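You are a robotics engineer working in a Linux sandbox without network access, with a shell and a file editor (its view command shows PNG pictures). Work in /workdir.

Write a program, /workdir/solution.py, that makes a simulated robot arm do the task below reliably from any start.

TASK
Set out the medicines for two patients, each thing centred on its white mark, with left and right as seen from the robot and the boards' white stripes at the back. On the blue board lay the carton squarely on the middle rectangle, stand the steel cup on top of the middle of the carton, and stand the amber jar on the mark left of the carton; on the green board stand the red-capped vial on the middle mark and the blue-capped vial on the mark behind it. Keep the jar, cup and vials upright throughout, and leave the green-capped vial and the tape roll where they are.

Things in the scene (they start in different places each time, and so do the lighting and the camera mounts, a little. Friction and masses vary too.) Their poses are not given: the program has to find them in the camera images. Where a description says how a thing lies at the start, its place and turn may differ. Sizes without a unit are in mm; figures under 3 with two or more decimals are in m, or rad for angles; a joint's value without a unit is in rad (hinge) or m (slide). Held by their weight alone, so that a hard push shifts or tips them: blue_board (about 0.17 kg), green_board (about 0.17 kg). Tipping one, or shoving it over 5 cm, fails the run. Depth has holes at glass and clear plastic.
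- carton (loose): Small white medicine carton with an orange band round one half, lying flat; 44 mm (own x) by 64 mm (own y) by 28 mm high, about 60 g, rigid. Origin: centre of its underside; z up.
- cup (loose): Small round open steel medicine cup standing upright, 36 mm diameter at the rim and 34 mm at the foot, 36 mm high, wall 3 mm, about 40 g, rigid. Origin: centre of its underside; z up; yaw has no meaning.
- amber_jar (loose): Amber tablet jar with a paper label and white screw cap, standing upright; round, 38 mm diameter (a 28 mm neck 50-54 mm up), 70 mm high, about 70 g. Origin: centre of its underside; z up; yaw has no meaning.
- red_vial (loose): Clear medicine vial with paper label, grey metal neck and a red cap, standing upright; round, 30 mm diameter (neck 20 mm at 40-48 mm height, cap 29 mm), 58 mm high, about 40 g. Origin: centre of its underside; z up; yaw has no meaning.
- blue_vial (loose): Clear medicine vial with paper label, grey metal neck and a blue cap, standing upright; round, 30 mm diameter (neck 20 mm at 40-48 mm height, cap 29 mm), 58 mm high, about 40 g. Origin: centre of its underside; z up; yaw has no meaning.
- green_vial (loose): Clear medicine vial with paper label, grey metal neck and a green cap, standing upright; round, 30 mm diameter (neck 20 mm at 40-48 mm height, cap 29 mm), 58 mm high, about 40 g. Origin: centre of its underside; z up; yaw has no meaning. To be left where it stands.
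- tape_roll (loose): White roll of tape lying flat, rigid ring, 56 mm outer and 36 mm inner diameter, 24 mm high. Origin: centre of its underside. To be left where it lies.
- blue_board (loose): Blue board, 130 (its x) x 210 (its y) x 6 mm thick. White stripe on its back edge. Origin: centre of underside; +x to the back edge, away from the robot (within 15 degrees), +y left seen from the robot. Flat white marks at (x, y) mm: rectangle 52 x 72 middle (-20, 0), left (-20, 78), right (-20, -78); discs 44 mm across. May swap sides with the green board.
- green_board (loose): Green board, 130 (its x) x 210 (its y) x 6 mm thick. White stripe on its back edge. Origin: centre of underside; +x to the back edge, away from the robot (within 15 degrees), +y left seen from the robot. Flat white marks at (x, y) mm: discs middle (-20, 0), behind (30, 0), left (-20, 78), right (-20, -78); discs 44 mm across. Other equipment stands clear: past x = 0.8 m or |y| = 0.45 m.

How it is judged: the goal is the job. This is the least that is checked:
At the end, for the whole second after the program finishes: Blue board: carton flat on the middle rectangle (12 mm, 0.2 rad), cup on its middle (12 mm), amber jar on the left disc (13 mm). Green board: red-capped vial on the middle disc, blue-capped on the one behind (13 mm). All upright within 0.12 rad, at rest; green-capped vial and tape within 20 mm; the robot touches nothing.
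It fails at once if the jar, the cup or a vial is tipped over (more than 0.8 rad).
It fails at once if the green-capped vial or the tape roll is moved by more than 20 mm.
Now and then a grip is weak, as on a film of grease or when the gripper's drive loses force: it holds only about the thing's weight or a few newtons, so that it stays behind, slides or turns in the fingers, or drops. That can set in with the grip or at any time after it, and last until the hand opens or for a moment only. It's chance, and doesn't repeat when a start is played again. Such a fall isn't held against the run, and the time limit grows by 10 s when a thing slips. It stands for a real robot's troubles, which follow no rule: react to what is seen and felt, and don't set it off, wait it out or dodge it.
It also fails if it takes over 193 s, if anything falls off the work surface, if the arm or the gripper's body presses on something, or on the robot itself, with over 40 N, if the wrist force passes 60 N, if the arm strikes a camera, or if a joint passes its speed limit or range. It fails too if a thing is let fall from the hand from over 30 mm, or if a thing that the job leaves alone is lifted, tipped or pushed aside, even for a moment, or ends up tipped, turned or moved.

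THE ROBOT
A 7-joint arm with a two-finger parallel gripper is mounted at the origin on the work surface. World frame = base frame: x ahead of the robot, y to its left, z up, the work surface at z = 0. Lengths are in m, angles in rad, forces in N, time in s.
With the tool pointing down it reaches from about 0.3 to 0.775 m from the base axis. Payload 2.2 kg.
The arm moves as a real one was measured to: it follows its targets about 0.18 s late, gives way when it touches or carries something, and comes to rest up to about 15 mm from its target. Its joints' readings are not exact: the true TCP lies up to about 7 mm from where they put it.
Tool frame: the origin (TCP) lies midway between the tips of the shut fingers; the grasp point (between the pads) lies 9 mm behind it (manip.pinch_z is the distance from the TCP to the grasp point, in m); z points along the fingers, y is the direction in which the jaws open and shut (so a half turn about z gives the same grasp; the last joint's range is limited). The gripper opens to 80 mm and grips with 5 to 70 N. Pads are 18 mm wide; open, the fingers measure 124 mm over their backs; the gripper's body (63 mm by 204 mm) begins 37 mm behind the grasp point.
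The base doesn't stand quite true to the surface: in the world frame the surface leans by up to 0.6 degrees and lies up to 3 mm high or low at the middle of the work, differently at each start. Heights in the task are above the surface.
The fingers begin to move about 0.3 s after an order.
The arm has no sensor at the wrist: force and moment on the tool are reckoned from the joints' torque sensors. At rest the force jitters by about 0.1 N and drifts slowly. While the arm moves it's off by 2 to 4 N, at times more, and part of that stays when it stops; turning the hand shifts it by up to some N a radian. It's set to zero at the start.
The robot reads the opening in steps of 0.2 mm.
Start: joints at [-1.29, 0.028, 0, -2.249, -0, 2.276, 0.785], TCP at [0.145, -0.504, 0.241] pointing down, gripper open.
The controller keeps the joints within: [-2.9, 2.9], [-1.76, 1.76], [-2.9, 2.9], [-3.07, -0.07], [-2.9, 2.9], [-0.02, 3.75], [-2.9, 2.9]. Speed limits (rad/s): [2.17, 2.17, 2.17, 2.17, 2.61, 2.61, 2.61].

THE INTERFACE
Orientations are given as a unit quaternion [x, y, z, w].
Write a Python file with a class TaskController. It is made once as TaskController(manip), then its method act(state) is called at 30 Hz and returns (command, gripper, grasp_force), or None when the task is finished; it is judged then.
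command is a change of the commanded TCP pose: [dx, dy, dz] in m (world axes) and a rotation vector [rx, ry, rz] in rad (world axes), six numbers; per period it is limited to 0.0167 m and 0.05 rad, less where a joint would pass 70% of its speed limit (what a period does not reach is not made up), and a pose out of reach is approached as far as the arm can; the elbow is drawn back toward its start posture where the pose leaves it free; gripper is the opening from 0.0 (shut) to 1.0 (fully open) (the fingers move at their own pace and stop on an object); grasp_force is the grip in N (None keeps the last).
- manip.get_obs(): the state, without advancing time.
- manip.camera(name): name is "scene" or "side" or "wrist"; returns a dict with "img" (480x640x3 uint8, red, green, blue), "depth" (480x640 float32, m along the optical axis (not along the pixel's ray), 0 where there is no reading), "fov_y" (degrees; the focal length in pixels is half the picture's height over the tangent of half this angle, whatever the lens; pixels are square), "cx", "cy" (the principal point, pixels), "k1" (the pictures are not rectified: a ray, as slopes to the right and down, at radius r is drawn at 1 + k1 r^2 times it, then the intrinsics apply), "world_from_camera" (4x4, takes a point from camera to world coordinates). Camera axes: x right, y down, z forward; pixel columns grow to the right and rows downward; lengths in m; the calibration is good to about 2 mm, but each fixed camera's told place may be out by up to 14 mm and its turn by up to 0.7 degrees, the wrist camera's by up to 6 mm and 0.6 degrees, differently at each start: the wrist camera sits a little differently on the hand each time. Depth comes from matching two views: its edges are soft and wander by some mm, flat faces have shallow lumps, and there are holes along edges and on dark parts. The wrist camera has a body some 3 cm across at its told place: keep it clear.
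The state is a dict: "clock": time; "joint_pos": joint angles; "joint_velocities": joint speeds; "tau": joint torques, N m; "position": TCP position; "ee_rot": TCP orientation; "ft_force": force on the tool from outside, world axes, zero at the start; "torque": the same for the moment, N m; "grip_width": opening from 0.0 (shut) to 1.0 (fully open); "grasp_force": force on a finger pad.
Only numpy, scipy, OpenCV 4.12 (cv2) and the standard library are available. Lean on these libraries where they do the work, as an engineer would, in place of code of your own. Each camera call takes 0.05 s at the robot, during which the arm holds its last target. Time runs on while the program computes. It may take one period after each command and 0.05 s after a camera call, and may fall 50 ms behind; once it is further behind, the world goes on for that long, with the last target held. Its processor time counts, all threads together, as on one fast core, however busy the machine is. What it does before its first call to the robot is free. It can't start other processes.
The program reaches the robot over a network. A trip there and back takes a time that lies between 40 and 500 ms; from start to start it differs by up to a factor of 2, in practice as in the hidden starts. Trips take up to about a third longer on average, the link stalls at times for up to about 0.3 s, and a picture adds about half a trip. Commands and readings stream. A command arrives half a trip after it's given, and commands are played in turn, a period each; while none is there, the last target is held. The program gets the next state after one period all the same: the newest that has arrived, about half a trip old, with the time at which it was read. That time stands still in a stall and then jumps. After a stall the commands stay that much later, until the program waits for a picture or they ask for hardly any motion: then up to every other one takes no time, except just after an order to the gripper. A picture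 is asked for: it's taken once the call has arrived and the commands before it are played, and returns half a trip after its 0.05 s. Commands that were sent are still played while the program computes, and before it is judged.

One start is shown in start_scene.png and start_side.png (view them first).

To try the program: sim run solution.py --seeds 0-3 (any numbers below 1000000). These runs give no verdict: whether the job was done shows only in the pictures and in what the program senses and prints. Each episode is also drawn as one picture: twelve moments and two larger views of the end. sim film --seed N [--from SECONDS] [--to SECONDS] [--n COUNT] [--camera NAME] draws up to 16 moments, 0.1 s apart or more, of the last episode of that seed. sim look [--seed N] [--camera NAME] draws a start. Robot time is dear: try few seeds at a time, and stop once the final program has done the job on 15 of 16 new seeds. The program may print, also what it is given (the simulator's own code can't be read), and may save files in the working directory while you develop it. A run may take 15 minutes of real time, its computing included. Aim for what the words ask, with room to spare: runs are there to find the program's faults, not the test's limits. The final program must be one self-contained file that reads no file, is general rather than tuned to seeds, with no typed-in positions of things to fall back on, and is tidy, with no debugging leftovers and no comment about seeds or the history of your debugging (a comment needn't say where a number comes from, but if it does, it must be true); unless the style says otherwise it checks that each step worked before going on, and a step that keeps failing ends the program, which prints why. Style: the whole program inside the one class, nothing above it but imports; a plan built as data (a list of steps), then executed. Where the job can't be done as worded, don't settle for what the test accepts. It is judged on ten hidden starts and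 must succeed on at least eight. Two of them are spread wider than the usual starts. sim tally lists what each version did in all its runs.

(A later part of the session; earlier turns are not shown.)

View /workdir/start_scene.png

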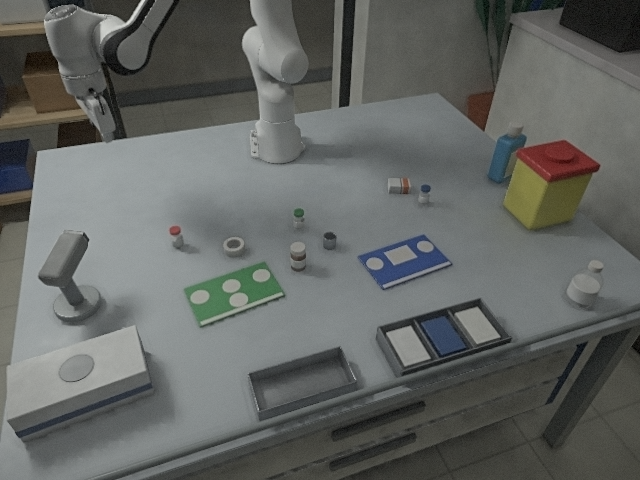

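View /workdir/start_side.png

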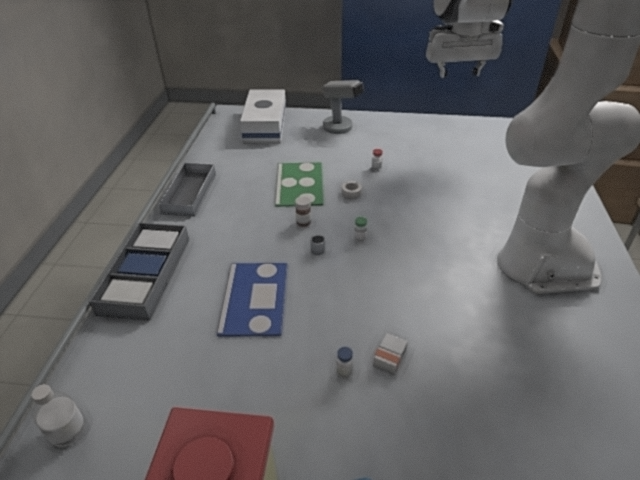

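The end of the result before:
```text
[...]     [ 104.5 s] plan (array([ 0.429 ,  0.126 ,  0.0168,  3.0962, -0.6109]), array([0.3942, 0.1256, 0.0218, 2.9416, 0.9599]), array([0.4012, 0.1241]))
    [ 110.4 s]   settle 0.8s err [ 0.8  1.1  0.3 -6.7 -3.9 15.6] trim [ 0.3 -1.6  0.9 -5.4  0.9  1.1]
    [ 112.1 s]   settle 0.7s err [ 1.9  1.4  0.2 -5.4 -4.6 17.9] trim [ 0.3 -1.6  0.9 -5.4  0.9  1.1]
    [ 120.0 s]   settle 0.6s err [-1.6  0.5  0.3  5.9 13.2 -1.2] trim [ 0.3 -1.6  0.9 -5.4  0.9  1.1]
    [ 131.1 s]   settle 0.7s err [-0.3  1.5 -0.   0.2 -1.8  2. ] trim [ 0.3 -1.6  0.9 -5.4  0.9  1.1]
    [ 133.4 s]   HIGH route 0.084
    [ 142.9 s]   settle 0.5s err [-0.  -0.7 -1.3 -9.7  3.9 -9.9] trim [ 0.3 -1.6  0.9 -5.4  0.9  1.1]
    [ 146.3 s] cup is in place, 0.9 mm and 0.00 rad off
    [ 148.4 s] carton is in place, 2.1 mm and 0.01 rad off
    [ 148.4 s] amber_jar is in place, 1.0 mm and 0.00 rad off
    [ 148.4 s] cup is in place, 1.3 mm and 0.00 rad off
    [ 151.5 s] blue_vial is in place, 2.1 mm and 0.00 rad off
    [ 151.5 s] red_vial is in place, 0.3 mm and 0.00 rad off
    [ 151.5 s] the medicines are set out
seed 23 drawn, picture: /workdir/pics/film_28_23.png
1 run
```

```bash
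cd /workdir; sim film --seed 23 --from 108 --to 125 --n 12 --camera side; cat solution.py; awk 'length>100{print FILENAME": "FNR}' solution.py
```

View /workdir/pics/part_6_23.png

```text
picture: /workdir/pics/part_6_23.png
import itertools
from collections import deque
from types import SimpleNamespace

import cv2
import numpy as np
from scipy.optimize import least_squares
from scipy.spatial import cKDTree
from scipy.spatial.transform import Rotation


class TaskController:
    """Sets out two patients' medicines on their boards, guided by the wrist camera.

    Units are m, rad, s and N. A hand pose is [x, y, z, yaw, pitch] of the TCP; with
    pitch 0 the fingers point down. "Height" means above the work surface. Whatever
    takes robot time is a generator that yields one command per control period.
    """

    class Retry(Exception):
        """A step did not work this time; the message says why."""

    # ------------------------------------------------------------------ the job

    PLAN = [
        {"do": "calibrate"},
        {"do": "survey"},
        {"do": "move", "thing": "blue_vial", "board": "green", "mark": "behind"},
        {"do": "move", "thing": "red_vial", "board": "green", "mark": "middle"},
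        {"do": "move", "thing": "carton", "board": "blue", "mark": "middle"},
        {"do": "move", "thing": "amber_jar", "board": "blue", "mark": "left"},
        {"do": "move", "thing": "cup", "board": "blue", "mark": "middle", "on": "carton"},
        {"do": "inspect"},
    ]
    ATTEMPTS = 6
    TIME_LIMIT = 193.0
    PLACED_WITHIN = 0.006
    SQUARE_WITHIN = 0.08

    # size: own x, own y, height. depths: how far below the top the fingertips may grip.
    # side: the opaque parts' outline, as lines of (radius, distance below the top).
    VIAL = {"size": (0.030, 0.030, 0.058), "depths": (0.027, 0.014),
            "side": (((-0.014, 0), (0.014, 0), (0.014, 0.010), (0.010, 0.010), (0.010, 0.018)),
                     ((0.015, 0.027), (0.015, 0.050)))}
    THINGS = {
        "carton": {"size": (0.044, 0.064, 0.028), "depths": (0.019, 0.012), "box": True},
        "cup": {"size": (0.036, 0.036, 0.036), "depths": (0.020, 0.012), "hollow": True,
                "side": (((0, 0.036), (0.017, 0.036), (0.018, 0), (0.015, 0), (0.014, 0.033),
                          (-0.014, 0.033), (-0.015, 0), (-0.018, 0)),)},
        "amber_jar": {"size": (0.038, 0.038, 0.070), "depths": (0.029, 0.016),
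                      "side": (((-0.0185, 0), (0.0185, 0), (0.0185, 0.016)),
                               ((0.019, 0.031), (0.019, 0.058)))},
        "red_vial": {**VIAL, "colour": "red"},
        "blue_vial": {**VIAL, "colour": "blue"},
        "green_vial": {**VIAL, "colour": "green"},
        "tape_roll": {"size": (0.056, 0.056, 0.024), "hollow": True},
    }
    BOARD_SIZE = np.array([0.130, 0.210])
    BOARD_TOP = 0.006
    # Marks as centre x, centre y, and half sizes (rectangle) or radius (disc).
    SIDE_MARKS = {"left": (-0.020, 0.078, 0.022), "right": (-0.020, -0.078, 0.022)}
    MARKS = {
        "blue": {"middle": (-0.020, 0.0, 0.026, 0.036), **SIDE_MARKS},
        "green": {"middle": (-0.020, 0.0, 0.022), "behind": (0.030, 0.0, 0.022), **SIDE_MARKS},
    }
    MISFIT = 9.0           # the most by which a top face may differ from its thing
    WORK_X, WORK_Y = (0.15, 0.8), 0.45
    # Hand positions from which the wrist camera covers the work area: first and second pass.
    SURVEYS = (
        [(0.38, -0.29, 0.36), (0.60, -0.27, 0.36), (0.60, 0.0, 0.36), (0.60, 0.27, 0.36),
         (0.38, 0.29, 0.36), (0.40, 0.0, 0.36)],
        [(0.34, 0.15, 0.32), (0.28, 0.36, 0.32), (0.49, 0.36, 0.32), (0.52, 0.14, 0.32),
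         (0.52, -0.14, 0.32), (0.49, -0.36, 0.32), (0.28, -0.36, 0.32), (0.34, -0.15, 0.32)],
    )
    SURVEY_PITCH = 0.3     # makes the wrist camera look straight down

    # ---------------------------------------------------------------- the robot

    RATE = 30
    STROKE = 0.080
    GRIP_FORCE = 25.0
    HOVER = 0.125          # TCP height at which the empty hand clears every loose thing
    CARRY_SPEED = 0.10     # low and slow, so that a thing which drops is less likely to topple
    YAW_RANGE = 1.9        # of the hand, either side of pointing away from the base
    MOST_PITCH = 0.35
    WRIST_REACH = 0.705    # from the shoulder, with the elbow still a little bent
    ROOMY, TIGHT = 0.010, 0.002
    # Gripper body, camera and wrist: centre x, half x, half y, and distance behind the TCP.
    HAND = ((0, 0.032, 0.102, 0.045), (0.060, 0.032, 0.020, 0.074), (0, 0.08, 0.09, 0.13))
    # Modified Denavit-Hartenberg rows (a, d, alpha in quarter turns).
    LINKS = ((0, 0.333, 0), (0, 0, -1), (0, 0.316, 1), (0.0825, 0, 1),
             (-0.0825, 0.384, -1), (0, 0, 1), (0.088, 0, 1))
    JOINT_RANGE = np.array([[-2.9, -1.76, -2.9, -3.07, -2.9, -0.02, -2.9],
                            [2.9, 1.76, 2.9, -0.07, 2.9, 3.75, 2.9]])
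    JOINT_SPEEDS = np.array([2.17, 2.17, 2.17, 2.17, 2.61, 2.61, 2.61])
    FLANGE, TOOL = 0.107, 0.2192
    # Spring and joint-friction model that accounts for where the arm comes to rest.
    JOINT_STIFFNESS = np.diag([40.0, 30, 50, 25, 35, 25, 10])
    FLANGE_STIFFNESS = np.diag([400.0, 400, 400, 15, 15, 15])
    FRICTION = np.array([0.40, 0.92, 0.12, 1.10, 0.48, 0.42, 0.48])
    FRICTION_BIAS = np.array([-0.30, -0.36, -0.05, -0.22, 0.10, 0.09, -0.19])
    MOST_TRIM = np.array([0.015, 0.015, 0.010, 0.05, 0.05, 0.05])
    # Tool-frame x of the fingers' front face, and z of that face's lower edge.
    FINGER_FRONT, FINGER_EDGE = 0.009, -0.0045

    def __init__(self, manip):
        cv2.setNumThreads(1)
        self.manip = manip
        self.rng = np.random.default_rng(0)
        self.state = None
        self.history = deque(maxlen=40)
        self.rays = {}
        self.trips = deque([0.25], maxlen=7)
        self.mount_told = None
        self.mount_shift = np.zeros(3)
        self.things, self.boards = {}, {}
        self.equipment = np.empty((0, 3))
        self.floor = 0.0
        self.opening = self.STROKE
        self.ref = self.sent_position = self.sent_rotation = None
        self.sliding = np.zeros(7)
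        self.joint_load = 0.0
        self.trim = np.zeros(6)
        self.offset = np.zeros(6)
        self.program = self._execute()

    def act(self, state):
        self.state = state
        if not self.history or state["clock"] > self.history[-1]["clock"]:
            self.history.append(state)
        command = next(self.program, None)
        if command is None:
            return None
        return command, self.opening / self.STROKE, self.GRIP_FORCE

    # ------------------------------------------------------- executing the plan

    def _execute(self):
        self.sent_position = np.array(self.state["position"], float)
        self.sent_rotation = Rotation.from_quat(self.state["ee_rot"])
        forward = self.sent_rotation.apply([1, 0, 0])
        self.ref = np.r_[self.sent_position, np.arctan2(forward[1], forward[0]), 0.0]
        self.todo = list(self.PLAN)
        failures = [0] * len(self.PLAN)
        while self.todo:
            step = self._next_step()
            label = f"{step['do']} {step.get('thing', '')}".strip()
            try:
                yield from getattr(self, "_" + step["do"])(step)
            except self.Retry as reason:
                self._say(f"{label}: {reason}")
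                failures[self.PLAN.index(step)] += 1
                if max(failures) >= self.ATTEMPTS:
                    self._say(f"giving up: '{label}' failed {self.ATTEMPTS} times ({reason})")
                    return
            else:
                self.todo.remove(step)
        self._say("the medicines are set out")

    def _next_step(self):
        """The first step in the plan, unless a later move has more room for the hand."""
        moves = list(itertools.takewhile(lambda step: step["do"] == "move", self.todo))
        waiting = {step["thing"] for step in moves}
        ready = [step for step in moves if step.get("on") not in waiting]
        for step in ready:
            if step["thing"] not in self.things or self._choose_grasp(step).room >= self.ROOMY:
                return step
        return max(ready, key=lambda s: self._choose_grasp(s).room) if ready else self.todo[0]

    def _say(self, text):
        print(f"[{self.state['clock']:6.1f} s] {text}")

    def _calibrate(self, step):
        """Finds how the wrist camera really sits, from where it sees the open fingers."""
        yield from self._rest()
        shot = self._shoot("wrist")
        hand = np.eye(4)
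        hand[:3, :3] = Rotation.from_quat(self.state["ee_rot"]).as_matrix()
        hand[:3, 3] = self.state["position"]
        self.mount_told = np.linalg.inv(hand) @ shot["world_from_camera"]
        points = self._cloud("wrist", shot, self.mount_told)
        points = points[(shot["depth"] > 0) & (shot["depth"] < 0.14)]
        shifts = []
        for side in (-1, 1):
            x, y, z = points[points[:, 1] * side > 0].T
            if len(x) < 500:
                raise self.Retry("the wrist camera does not see the fingers")
            front = np.median(x[x > np.percentile(x, 90) - 0.002])
            edge = np.percentile(z[abs(x - front) < 0.001], 98)
            face = (abs(x - front) < 0.001) & (z > edge - 0.010)
            inner = side * np.percentile(side * y[face], 3)
            shifts.append([self.FINGER_FRONT - front, -inner, self.FINGER_EDGE - edge])
        self.mount_shift = np.mean(shifts, axis=0)
        if np.linalg.norm(self.mount_shift) > 0.012:
            raise self.Retry("the fingers are not seen where they should be")

    def _survey(self, step):
        """Maps the boards, the loose things and the equipment round the work area."""
        for stations in self.SURVEYS:
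            for station in stations:
                view = yield from self._look_from([*station, 0.0, self.SURVEY_PITCH])
                self._spot_boards(view)
                for name, thing in self._spot_things(view).items():
                    if name not in self.things or thing.misfit < self.things[name].misfit:
                        self.things[name] = thing
            missing = ([name for name in self.THINGS if name not in self.things]
                       + [colour + " board" for colour in self.MARKS if colour not in self.boards])
            if not missing:
                self._map_equipment()
                return
        raise self.Retry("cannot find " + ", ".join(missing))

    def _move(self, step):
        """Picks a thing up, sets it on its mark and checks the result."""
        name = step["thing"]
        if name not in self.things:
            yield from self._find(name)
        grasp = yield from self._approach(step)
        held = yield from self._pick(name, grasp)
        yield from self._carry(step, grasp, held)
        yield from self._place(step, grasp)
        self._check_placed(step, self._look())

    def _inspect(self, step):
        """Looks over both boards and puts whatever is out of place back on the list."""
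        if self.state["clock"] > self.TIME_LIMIT - 10:
            self._say("no time is left for a last look; each thing was checked as it was placed")
            return
        faults = []
        for colour in sorted(self.boards, key=lambda c: abs(self.boards[c].xy[1] - self.ref[1])):
            board = self.boards[colour]
            view = yield from self._look_from([*(board.xy - [0.025, 0]), 0.20, board.yaw, 0.0])
            for move in self.PLAN:
                if move.get("board") == colour:
                    try:
                        self._check_placed(move, view, slack=1.5)
                    except self.Retry as reason:
                        faults.append((move, str(reason)))
        if faults:
            self.todo[:0] = [move for move, _ in faults]
            raise self.Retry("; ".join(reason for _, reason in faults))

    def _check_placed(self, step, view, slack=1.0):
        name = step["thing"]
        self._refine_board(step["board"], view)
        seen = self._spot_things(view)
        self.things.update(seen)
        if name not in seen:
            self.things.pop(name, None)
            raise self.Retry(f"{name} is not standing on its mark")
        xy, yaw, _ = self._goal(step)
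        off = np.linalg.norm(seen[name].xy - xy)
        askew = abs(self._wrap(seen[name].yaw - yaw, np.pi)) if self.THINGS[name].get("box") else 0
        if off > self.PLACED_WITHIN * slack or askew > self.SQUARE_WITHIN * slack:
            raise self.Retry(f"{name} is {off * 1e3:.1f} mm and {askew:.2f} rad off")
        self._say(f"{name} is in place, {off * 1e3:.1f} mm and {askew:.2f} rad off")

    def _goal(self, step):
        """Place, turn and height of the spot that a move's thing is to stand on."""
        board = self.boards[step["board"]]
        if step.get("on") in self.things:
            below = self.things[step["on"]]
            return below.xy, board.yaw, self.BOARD_TOP + self.THINGS[step["on"]]["size"][2]
        mark = self.MARKS[step["board"]][step["mark"]][:2]
        return board.xy + self._turn(mark, board.yaw), board.yaw, self.BOARD_TOP

    # ----------------------------------------------------------- pick and place

    def _approach(self, step):
        """Hovers over a thing and measures it again from close by; returns the grasp."""
        name = step["thing"]
        grasp = self._choose_grasp(step)
        for _ in range(3):
            self.opening = grasp.opening
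            view = yield from self._look_from([*self.things[name].xy, self.HOVER, grasp.yaw, 0.0])
            seen = self._spot_things(view)
            self.things.update(seen)
            if name not in seen:
                del self.things[name]
                raise self.Retry("it is not where it was last seen")
            grasp = self._choose_grasp(step, self.ref[3])
            if (np.linalg.norm(seen[name].xy - self.ref[:2]) < 0.02
                    and abs(grasp.yaw - self.ref[3]) < 0.3):
                break
        if grasp.room < self.TIGHT:
            raise self.Retry("there is no room for the hand")
        return grasp

    def _pick(self, name, grasp):
        """Grips and lifts a thing; returns how it sits in the hand."""
        thing = self.things[name]
        pose = np.r_[thing.xy, self.floor + grasp.height, grasp.yaw, 0.0]
        yield from self._set_fingers(grasp.opening)
        above = pose + [0, 0, grasp.depth + 0.015, 0, 0]
        if grasp.room < self.ROOMY:
            yield from self._go([*pose[:2], self.floor + 0.09, *pose[3:]], speed=0.12)
            yield from self._settle(0.002)
        else:
            yield from self._go(above, speed=0.15)
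        yield from self._go(pose, speed=0.10)
        yield from self._settle(0.002)
        yield from self._set_fingers(0.0)
        width, weak = self._width(), self._weak()
        if weak or abs(width - grasp.width) > 0.005:
            yield from self._let_go(grasp.opening)
            raise self.Retry("the grip is weak" if weak else f"the grip is {width * 1e3:.0f} mm wide")
        yield from self._go(pose + [0, 0, self._carry_height(grasp), 0, 0], speed=0.08)
< truncated lines 309-827 >
...nonzero(low), cell=0.003):
            xy, size, yaw = self._rectangle(view.points.reshape(-1, 3)[face, :2])
            colour = self._colour(view.img.reshape(-1, 3)[face])
            misfit = abs(size - self.BOARD_SIZE).max()
            known = self.boards.get(colour)
            if colour in self.MARKS and misfit < (known.misfit if known else 0.03):
                self.boards[colour] = SimpleNamespace(xy=xy, yaw=yaw, misfit=misfit)
                if not self._refine_board(colour, view) and known:
                    self.boards[colour] = known

    def _refine_board(self, colour, view):
        """Fits the outlines of a board's marks to the picture's edges; tells if that worked."""
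        board = self.boards[colour]
        flat = view.valid & (abs(view.height - self.BOARD_TOP) < 0.003)
        flat = cv2.erode(cv2.medianBlur(flat.astype(np.uint8), 5), np.ones((9, 9), np.uint8)) > 0
        red = cv2.GaussianBlur(view.img[..., 0], (0, 0), 1.2)
        edges = (cv2.Canny(red, 20, 45, L2gradient=True) > 0) & flat & view.clear
        origin = view.pose[:3, 3]
        rays = self.rays["wrist"][0][edges] @ view.pose[:3, :3].T
        fall = (self._heights(origin, view.plane) - self._heights(origin + rays, view.plane))
        reach = (self._heights(origin, view.plane) - self.BOARD_TOP) / fall
        xy = (origin + rays * reach[:, None])[:, :2]

        def distances(pose, xy):
            local = self._turn(xy - pose[:2], -pose[2])
            each = np.array([np.linalg.norm(local - m[:2], axis=1) - m[2] if len(m) == 3
                             else (abs(local - m[:2]) - m[2:]).max(axis=1)
                             for m in self.MARKS[colour].values()])
            return each[abs(each).argmin(axis=0), np.arange(len(xy))]

        pose = prior = np.r_[board.xy, board.yaw]
        for scale in (0.004, 0.0007):
            local = self._turn(xy - pose[:2], -pose[2])
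            near = xy[(abs(distances(pose, xy)) < 4 * scale) & (local[:, 0] < 0.049)]
            if len(near) < 100:
                return False
            near = near[::len(near) // 400 + 1]
            pose = least_squares(lambda p: np.r_[distances(p, near), (p - prior) * [0.1, 0.1, 0.1]],
                                 pose, loss="cauchy", f_scale=scale, x_scale=[1, 1, 10]).x
        if np.mean(abs(distances(pose, near)) < 0.001) < 0.6:
            return False
        board.xy, board.yaw = pose[:2], pose[2]
        return True

    def _on_others(self, name, points, heights, margin):
        """Which of the points belong to known things other than the one named."""
        taken = np.zeros(len(points), bool)
        for other, thing in self.things.items():
            if other != name:
                size = np.array(self.THINGS[other]["size"])
                local = abs(self._turn(points[:, :2] - thing.xy, -thing.yaw))
                beside = ((local - size[:2] / 2).max(axis=1) if "box" in self.THINGS[other]
                          else np.linalg.norm(local, axis=1) - size[0] / 2)
                taken |= (beside < margin) & (heights < thing.base + size[2] + 0.005)
        return taken

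    def _strays(self, name, view):
        """Points (x, y, height) on whatever lies low in the work area and is not accounted for."""
        pixels = np.flatnonzero(self._in_work_area(view) & (view.height > 0.012)
                                & (view.height < 0.05))
        points = np.c_[view.points.reshape(-1, 3)[:, :2], view.height.ravel()]
        pixels = pixels[~self._on_others(name, points[pixels], points[pixels, 2], 0.008)]
        if len(self.equipment):
            pixels = pixels[cKDTree(self.equipment[:, :2]).query(points[pixels, :2])[0] > 0.035]
        patches = [patch for patch in self._patches(view, pixels)
                   if points[patch, 0].mean() < self.WORK_X[1]]
        if not patches:
            return None
        middle = points[max(patches, key=len), :2].mean(axis=0)
        points = points[np.concatenate(patches)]
        return points[np.linalg.norm(points[:, :2] - middle, axis=1) < 0.06]

    def _fit_lying(self, name, points, view):
        """Fits a round thing on its side: its middle (x, y, height) and its top's heading."""
        spec = self.THINGS[name]
        radius, tall = spec["size"][0] / 2, spec["size"][2]
        outline = self._outline(spec["side"])
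        some = points[::len(points) // 300 + 1]

        def side_view(pose, points):
            along, across = self._turn(points[:, :2] - pose[:2], -pose[3]).T
            return np.c_[np.hypot(across, points[:, 2] - pose[2]), tall / 2 - along]

        start = [*points[:, :2].mean(axis=0), np.percentile(points[:, 2], 95) - radius]
        fit = min((least_squares(lambda pose: outline.query(side_view(pose, some))[0],
                                 [*start, heading], loss="soft_l1", f_scale=0.001,
                                 x_scale=[1, 1, 1, 30], max_nfev=30)
                   for heading in np.arange(8) * np.pi / 4), key=lambda fit: fit.cost)
        if np.mean(fit.fun < 0.002) < 0.75 or abs(fit.x[2] - radius) > 0.010:
            return None
        pose = fit.x
        if spec.get("hollow"):
            # Both ends have one outline; the end facing the camera is closed if it shows a face.
            if (view.pose[:2, 3] - pose[:2]) @ self._turn([1, 0], pose[3]) > 0:
                pose[3] += np.pi
            out, below = side_view(pose, points).T
            if np.mean((out < 0.6 * radius) & (abs(below - tall) < 0.004)) < 0.03:
                pose[3] += np.pi
        return SimpleNamespace(middle=pose[:3], heading=pose[3])

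    def _in_hand(self, name, grasp, view):
        """Fits the thing's side view to what is between the fingers; None if it is gone.

        Gives the middle of its top (x and top, in the tool frame) and its pitch.
        """
        if self._width() < grasp.width - 0.012:
            return None
        spec = self.THINGS[name]
        x, y, z = np.moveaxis(view.tool, 2, 0)
        half, tall = grasp.length / 2, spec["size"][2]
        strip = (view.valid & (abs(y) < 0.004) & (abs(x) < half + 0.030) & (z < tall + 0.005)
                 & (view.height > 0.012))
        own = ~self._on_others(name, view.points[strip], view.height[strip], 0.007)
        cells, count = np.unique(np.round(view.tool[strip][own][:, [0, 2]] / 0.0007), axis=0,
                                 return_counts=True)
        points = cells[count >= 3] * 0.0007
        as_gripped = [0.0, -grasp.depth, 0.0]
        if len(points) < 20:
            return SimpleNamespace(x=0.0, top=-grasp.depth, pitch=0.0)
        outline = self._outline(spec.get("side", [((half, tall), (half, 0), (-half, 0))]))

        def distances(pose):
            return outline.query(self._turn(points - pose[:2], pose[2]))[0]

        highest = np.percentile(points[:, 1], 2)
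        starts = [as_gripped] + [[0.0, highest, pitch] for pitch in (-0.4, 0.0, 0.4)]
        fits = [least_squares(distances, start, loss="cauchy", f_scale=0.0015,
                              x_scale=[1, 1, 30], max_nfev=25) for start in starts]
        x, top, pitch = min(fits, key=lambda fit: fit.cost * (1 + abs(fit.x[2]))).x
        return SimpleNamespace(x=x, top=top, pitch=pitch) if top < 0.002 else None

    # ------------------------------------------------------------------- motion

    def _go(self, pose, speed=0.35):
        yield from self._follow(np.array([self.ref, pose], float), speed)

    def _follow(self, path, speed, stop=None):
        """Runs smoothly along a path of poses; if stop() cuts it short, returns the rest."""
        steps = np.diff(path, axis=0)
        lengths = np.maximum(np.linalg.norm(steps[:, :3], axis=1),
                             np.linalg.norm(steps[:, 3:], axis=1) * speed / 1.2)
        along = np.r_[0, np.cumsum(lengths + 1e-9)]
        cruise = np.ones(max(1, round(along[-1] / speed * self.RATE)))
        ramp = np.hanning(int(np.clip(along[-1] ** 0.5 * 50, 9, 24)))
        profile = np.cumsum(np.convolve(cruise, ramp))
        profile *= along[-1] / profile[-1]
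        tick, pace, done = 0.0, 1.0, 0.0
        while tick < len(profile) - 1:
            if stop is not None and stop():
                return np.vstack([self.ref, path[along > done]])
            tick += pace
            done = np.interp(tick, np.arange(len(profile)), profile)
            yield self._command(np.array([np.interp(done, along, axis) for axis in path.T]))
            pace = min(1.0, pace * np.clip(0.5 / max(self.joint_load, 1e-6), 0.7, 1.1))
        return None

    def _command(self, pose):
        """One period's command for a new reference pose, with joint friction fed forward."""
        rotation = self._rotation(pose)
        change = np.r_[pose[:3] - self.ref[:3],
                       (rotation * self._rotation(self.ref).inv()).as_rotvec()]
        self.ref = pose
        joints = np.array(self.state["joint_pos"])
        joints += np.linalg.pinv(self._jacobians(self._frames(joints))[0], 0.02) @ self._error()
        tool, flange = self._jacobians(self._frames(joints))
        joint_change = np.linalg.pinv(tool, 0.02) @ change
        self.joint_load = np.max(abs(joint_change) * self.RATE / self.JOINT_SPEEDS)
        self.sliding = np.clip(self.sliding + joint_change / 0.002, -1, 1)
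        stiffness = self.JOINT_STIFFNESS + flange.T @ self.FLANGE_STIFFNESS @ flange
        torque = self.FRICTION * self.sliding + self.FRICTION_BIAS
        self.offset += 0.3 * (tool @ np.linalg.solve(stiffness, torque) + self.trim - self.offset)
        shift = pose[:3] + self.offset[:3] - self.sent_position
        turn = (Rotation.from_rotvec(self.offset[3:]) * rotation
                * self.sent_rotation.inv()).as_rotvec()
        shift *= 0.0165 / max(np.linalg.norm(shift), 0.0165)
        turn *= 0.049 / max(np.linalg.norm(turn), 0.049)
        self.sent_position = self.sent_position + shift
        self.sent_rotation = Rotation.from_rotvec(turn) * self.sent_rotation
        return np.r_[shift, turn]

    def _error(self):
        actual = Rotation.from_quat(self.state["ee_rot"])
        return np.r_[self.ref[:3] - self.state["position"],
                     (self._rotation(self.ref) * actual.inv()).as_rotvec()]

    def _frames(self, joints):
        """The seven joints' frames."""
        frames = [np.eye(4)]
        for (a, d, quarter), angle in zip(self.LINKS, joints):
            c, s, ca, sa = np.cos(angle), np.sin(angle), 1 - abs(quarter), quarter
            frames.append(frames[-1] @ np.array([[c, -s, 0, a], [s * ca, c * ca, -sa, -d * sa],
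                                                 [s * sa, c * sa, ca, d * ca], [0, 0, 0, 1]]))
        return np.array(frames[1:])

    def _jacobians(self, frames):
        """The arm's Jacobians at the TCP and at the flange."""
        axes, origins = frames[:, :3, 2], frames[:, :3, 3]
        return [np.c_[np.cross(axes, origins[-1] + length * axes[-1] - origins), axes].T
                for length in (self.TOOL, self.FLANGE)]

    def _wait(self, least, most, done):
        """Holds the pose until the orders so far have had `least` s to act and done() is true."""
        start = self.state["clock"] + np.median(self.trips)
        while True:
            yield self._command(self.ref)
            waited = self.state["clock"] - start
            if waited > most or (waited > least and done()):
                return

    def _change(self, key, span):
        """How much a reading has changed over the last `span` seconds."""
        now = self.history[-1]
        then = next((s for s in reversed(self.history) if s["clock"] <= now["clock"] - span),
                    self.history[0])
        return np.linalg.norm(np.subtract(now[key], then[key]))

    def _rest(self, speed=0.006):
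        yield from self._wait(0.2, 1.5, lambda: self._change("position", 0.12) < speed * 0.12)

    def _settle(self, tolerance):
        """Lets the arm come to rest and nudges it until it is at the reference pose."""
        yield from self._rest()
        for _ in range(4):
            error = self._error()
            if (np.linalg.norm(error[:2]) < tolerance and abs(error[2]) < 0.002
                    and np.linalg.norm(error[3:]) < 0.03):
                return
            tool = self._jacobians(self._frames(self.state["joint_pos"]))[0]
            needed = np.linalg.pinv(tool) @ error
            pushing = self.sliding * np.sign(needed) > 0.5
            nudge = tool @ (needed * np.where(pushing, 1.0, 0.4))
            self.trim = np.clip(self.trim + nudge, -self.MOST_TRIM, self.MOST_TRIM)
            self.sliding = np.clip(self.sliding + needed / 0.002, -1, 1)
            yield from self._wait(0.45, 1.5, lambda: self._change("position", 0.12) < 0.0005)

    def _width(self):
        return self.state["grip_width"] * self.STROKE

    def _set_fingers(self, opening):
        self.opening = opening
        if opening == 0:
            yield from self._wait(0.5, 2.5, lambda: self._change("grip_width", 0.15) < 0.004
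                                  and (self.state["grasp_force"] > 0.3 or self._width() < 0.002))
        elif abs(self._width() - opening) > 0.002:
            yield from self._wait(0.0, 2.5, lambda: abs(self._width() - opening) < 0.002)

    # ----------------------------------------------------------------- geometry

    def _over(self, board, xy, margin=0.0):
        local = abs(self._turn(xy - board.xy, -board.yaw))
        return (local < self.BOARD_SIZE / 2 + margin).all(axis=-1)

    @staticmethod
    def _outline(lines):
        return cKDTree(np.vstack([np.linspace(a, b, 200) for line in lines
                                  for a, b in zip(line, line[1:])]))

    @staticmethod
    def _rotation(pose):
        return Rotation.from_euler("ZXY", [pose[3], np.pi, pose[4]])

    @staticmethod
    def _heights(points, plane):
        a, b, c = map(float, plane)
        return points[..., 2] - a * points[..., 0] - b * points[..., 1] - c

    @staticmethod
    def _turn(xy, angle):
        c, s = np.cos(angle), np.sin(angle)
        return np.asarray(xy) @ np.array([[c, s], [-s, c]])

    @staticmethod
    def _wrap(angle, period):
        return (angle + period / 2) % period - period / 2

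    @classmethod
    def _rectangle(cls, xy):
        """Centre, sides (short first) and the short side's direction of the tightest rectangle."""
        centre, size, degrees = cv2.minAreaRect(np.float32(xy * 1000))
        yaw = np.radians(degrees + 90 * (size[0] > size[1]))
        return np.array(centre) / 1000, np.sort(size) / 1000, cls._wrap(yaw, np.pi)

    @staticmethod
    def _colour(pixels):
        """Which of red, green and blue stands out in the pixels, if any."""
        mean = np.median(pixels, axis=0)
        if mean.max() - mean.min() < 0.08 * mean.max():
            return None
        return ("red", "green", "blue")[np.argmax(mean)]
solution.py: 306
solution.py: 527
solution.py: 529
solution.py: 549
```

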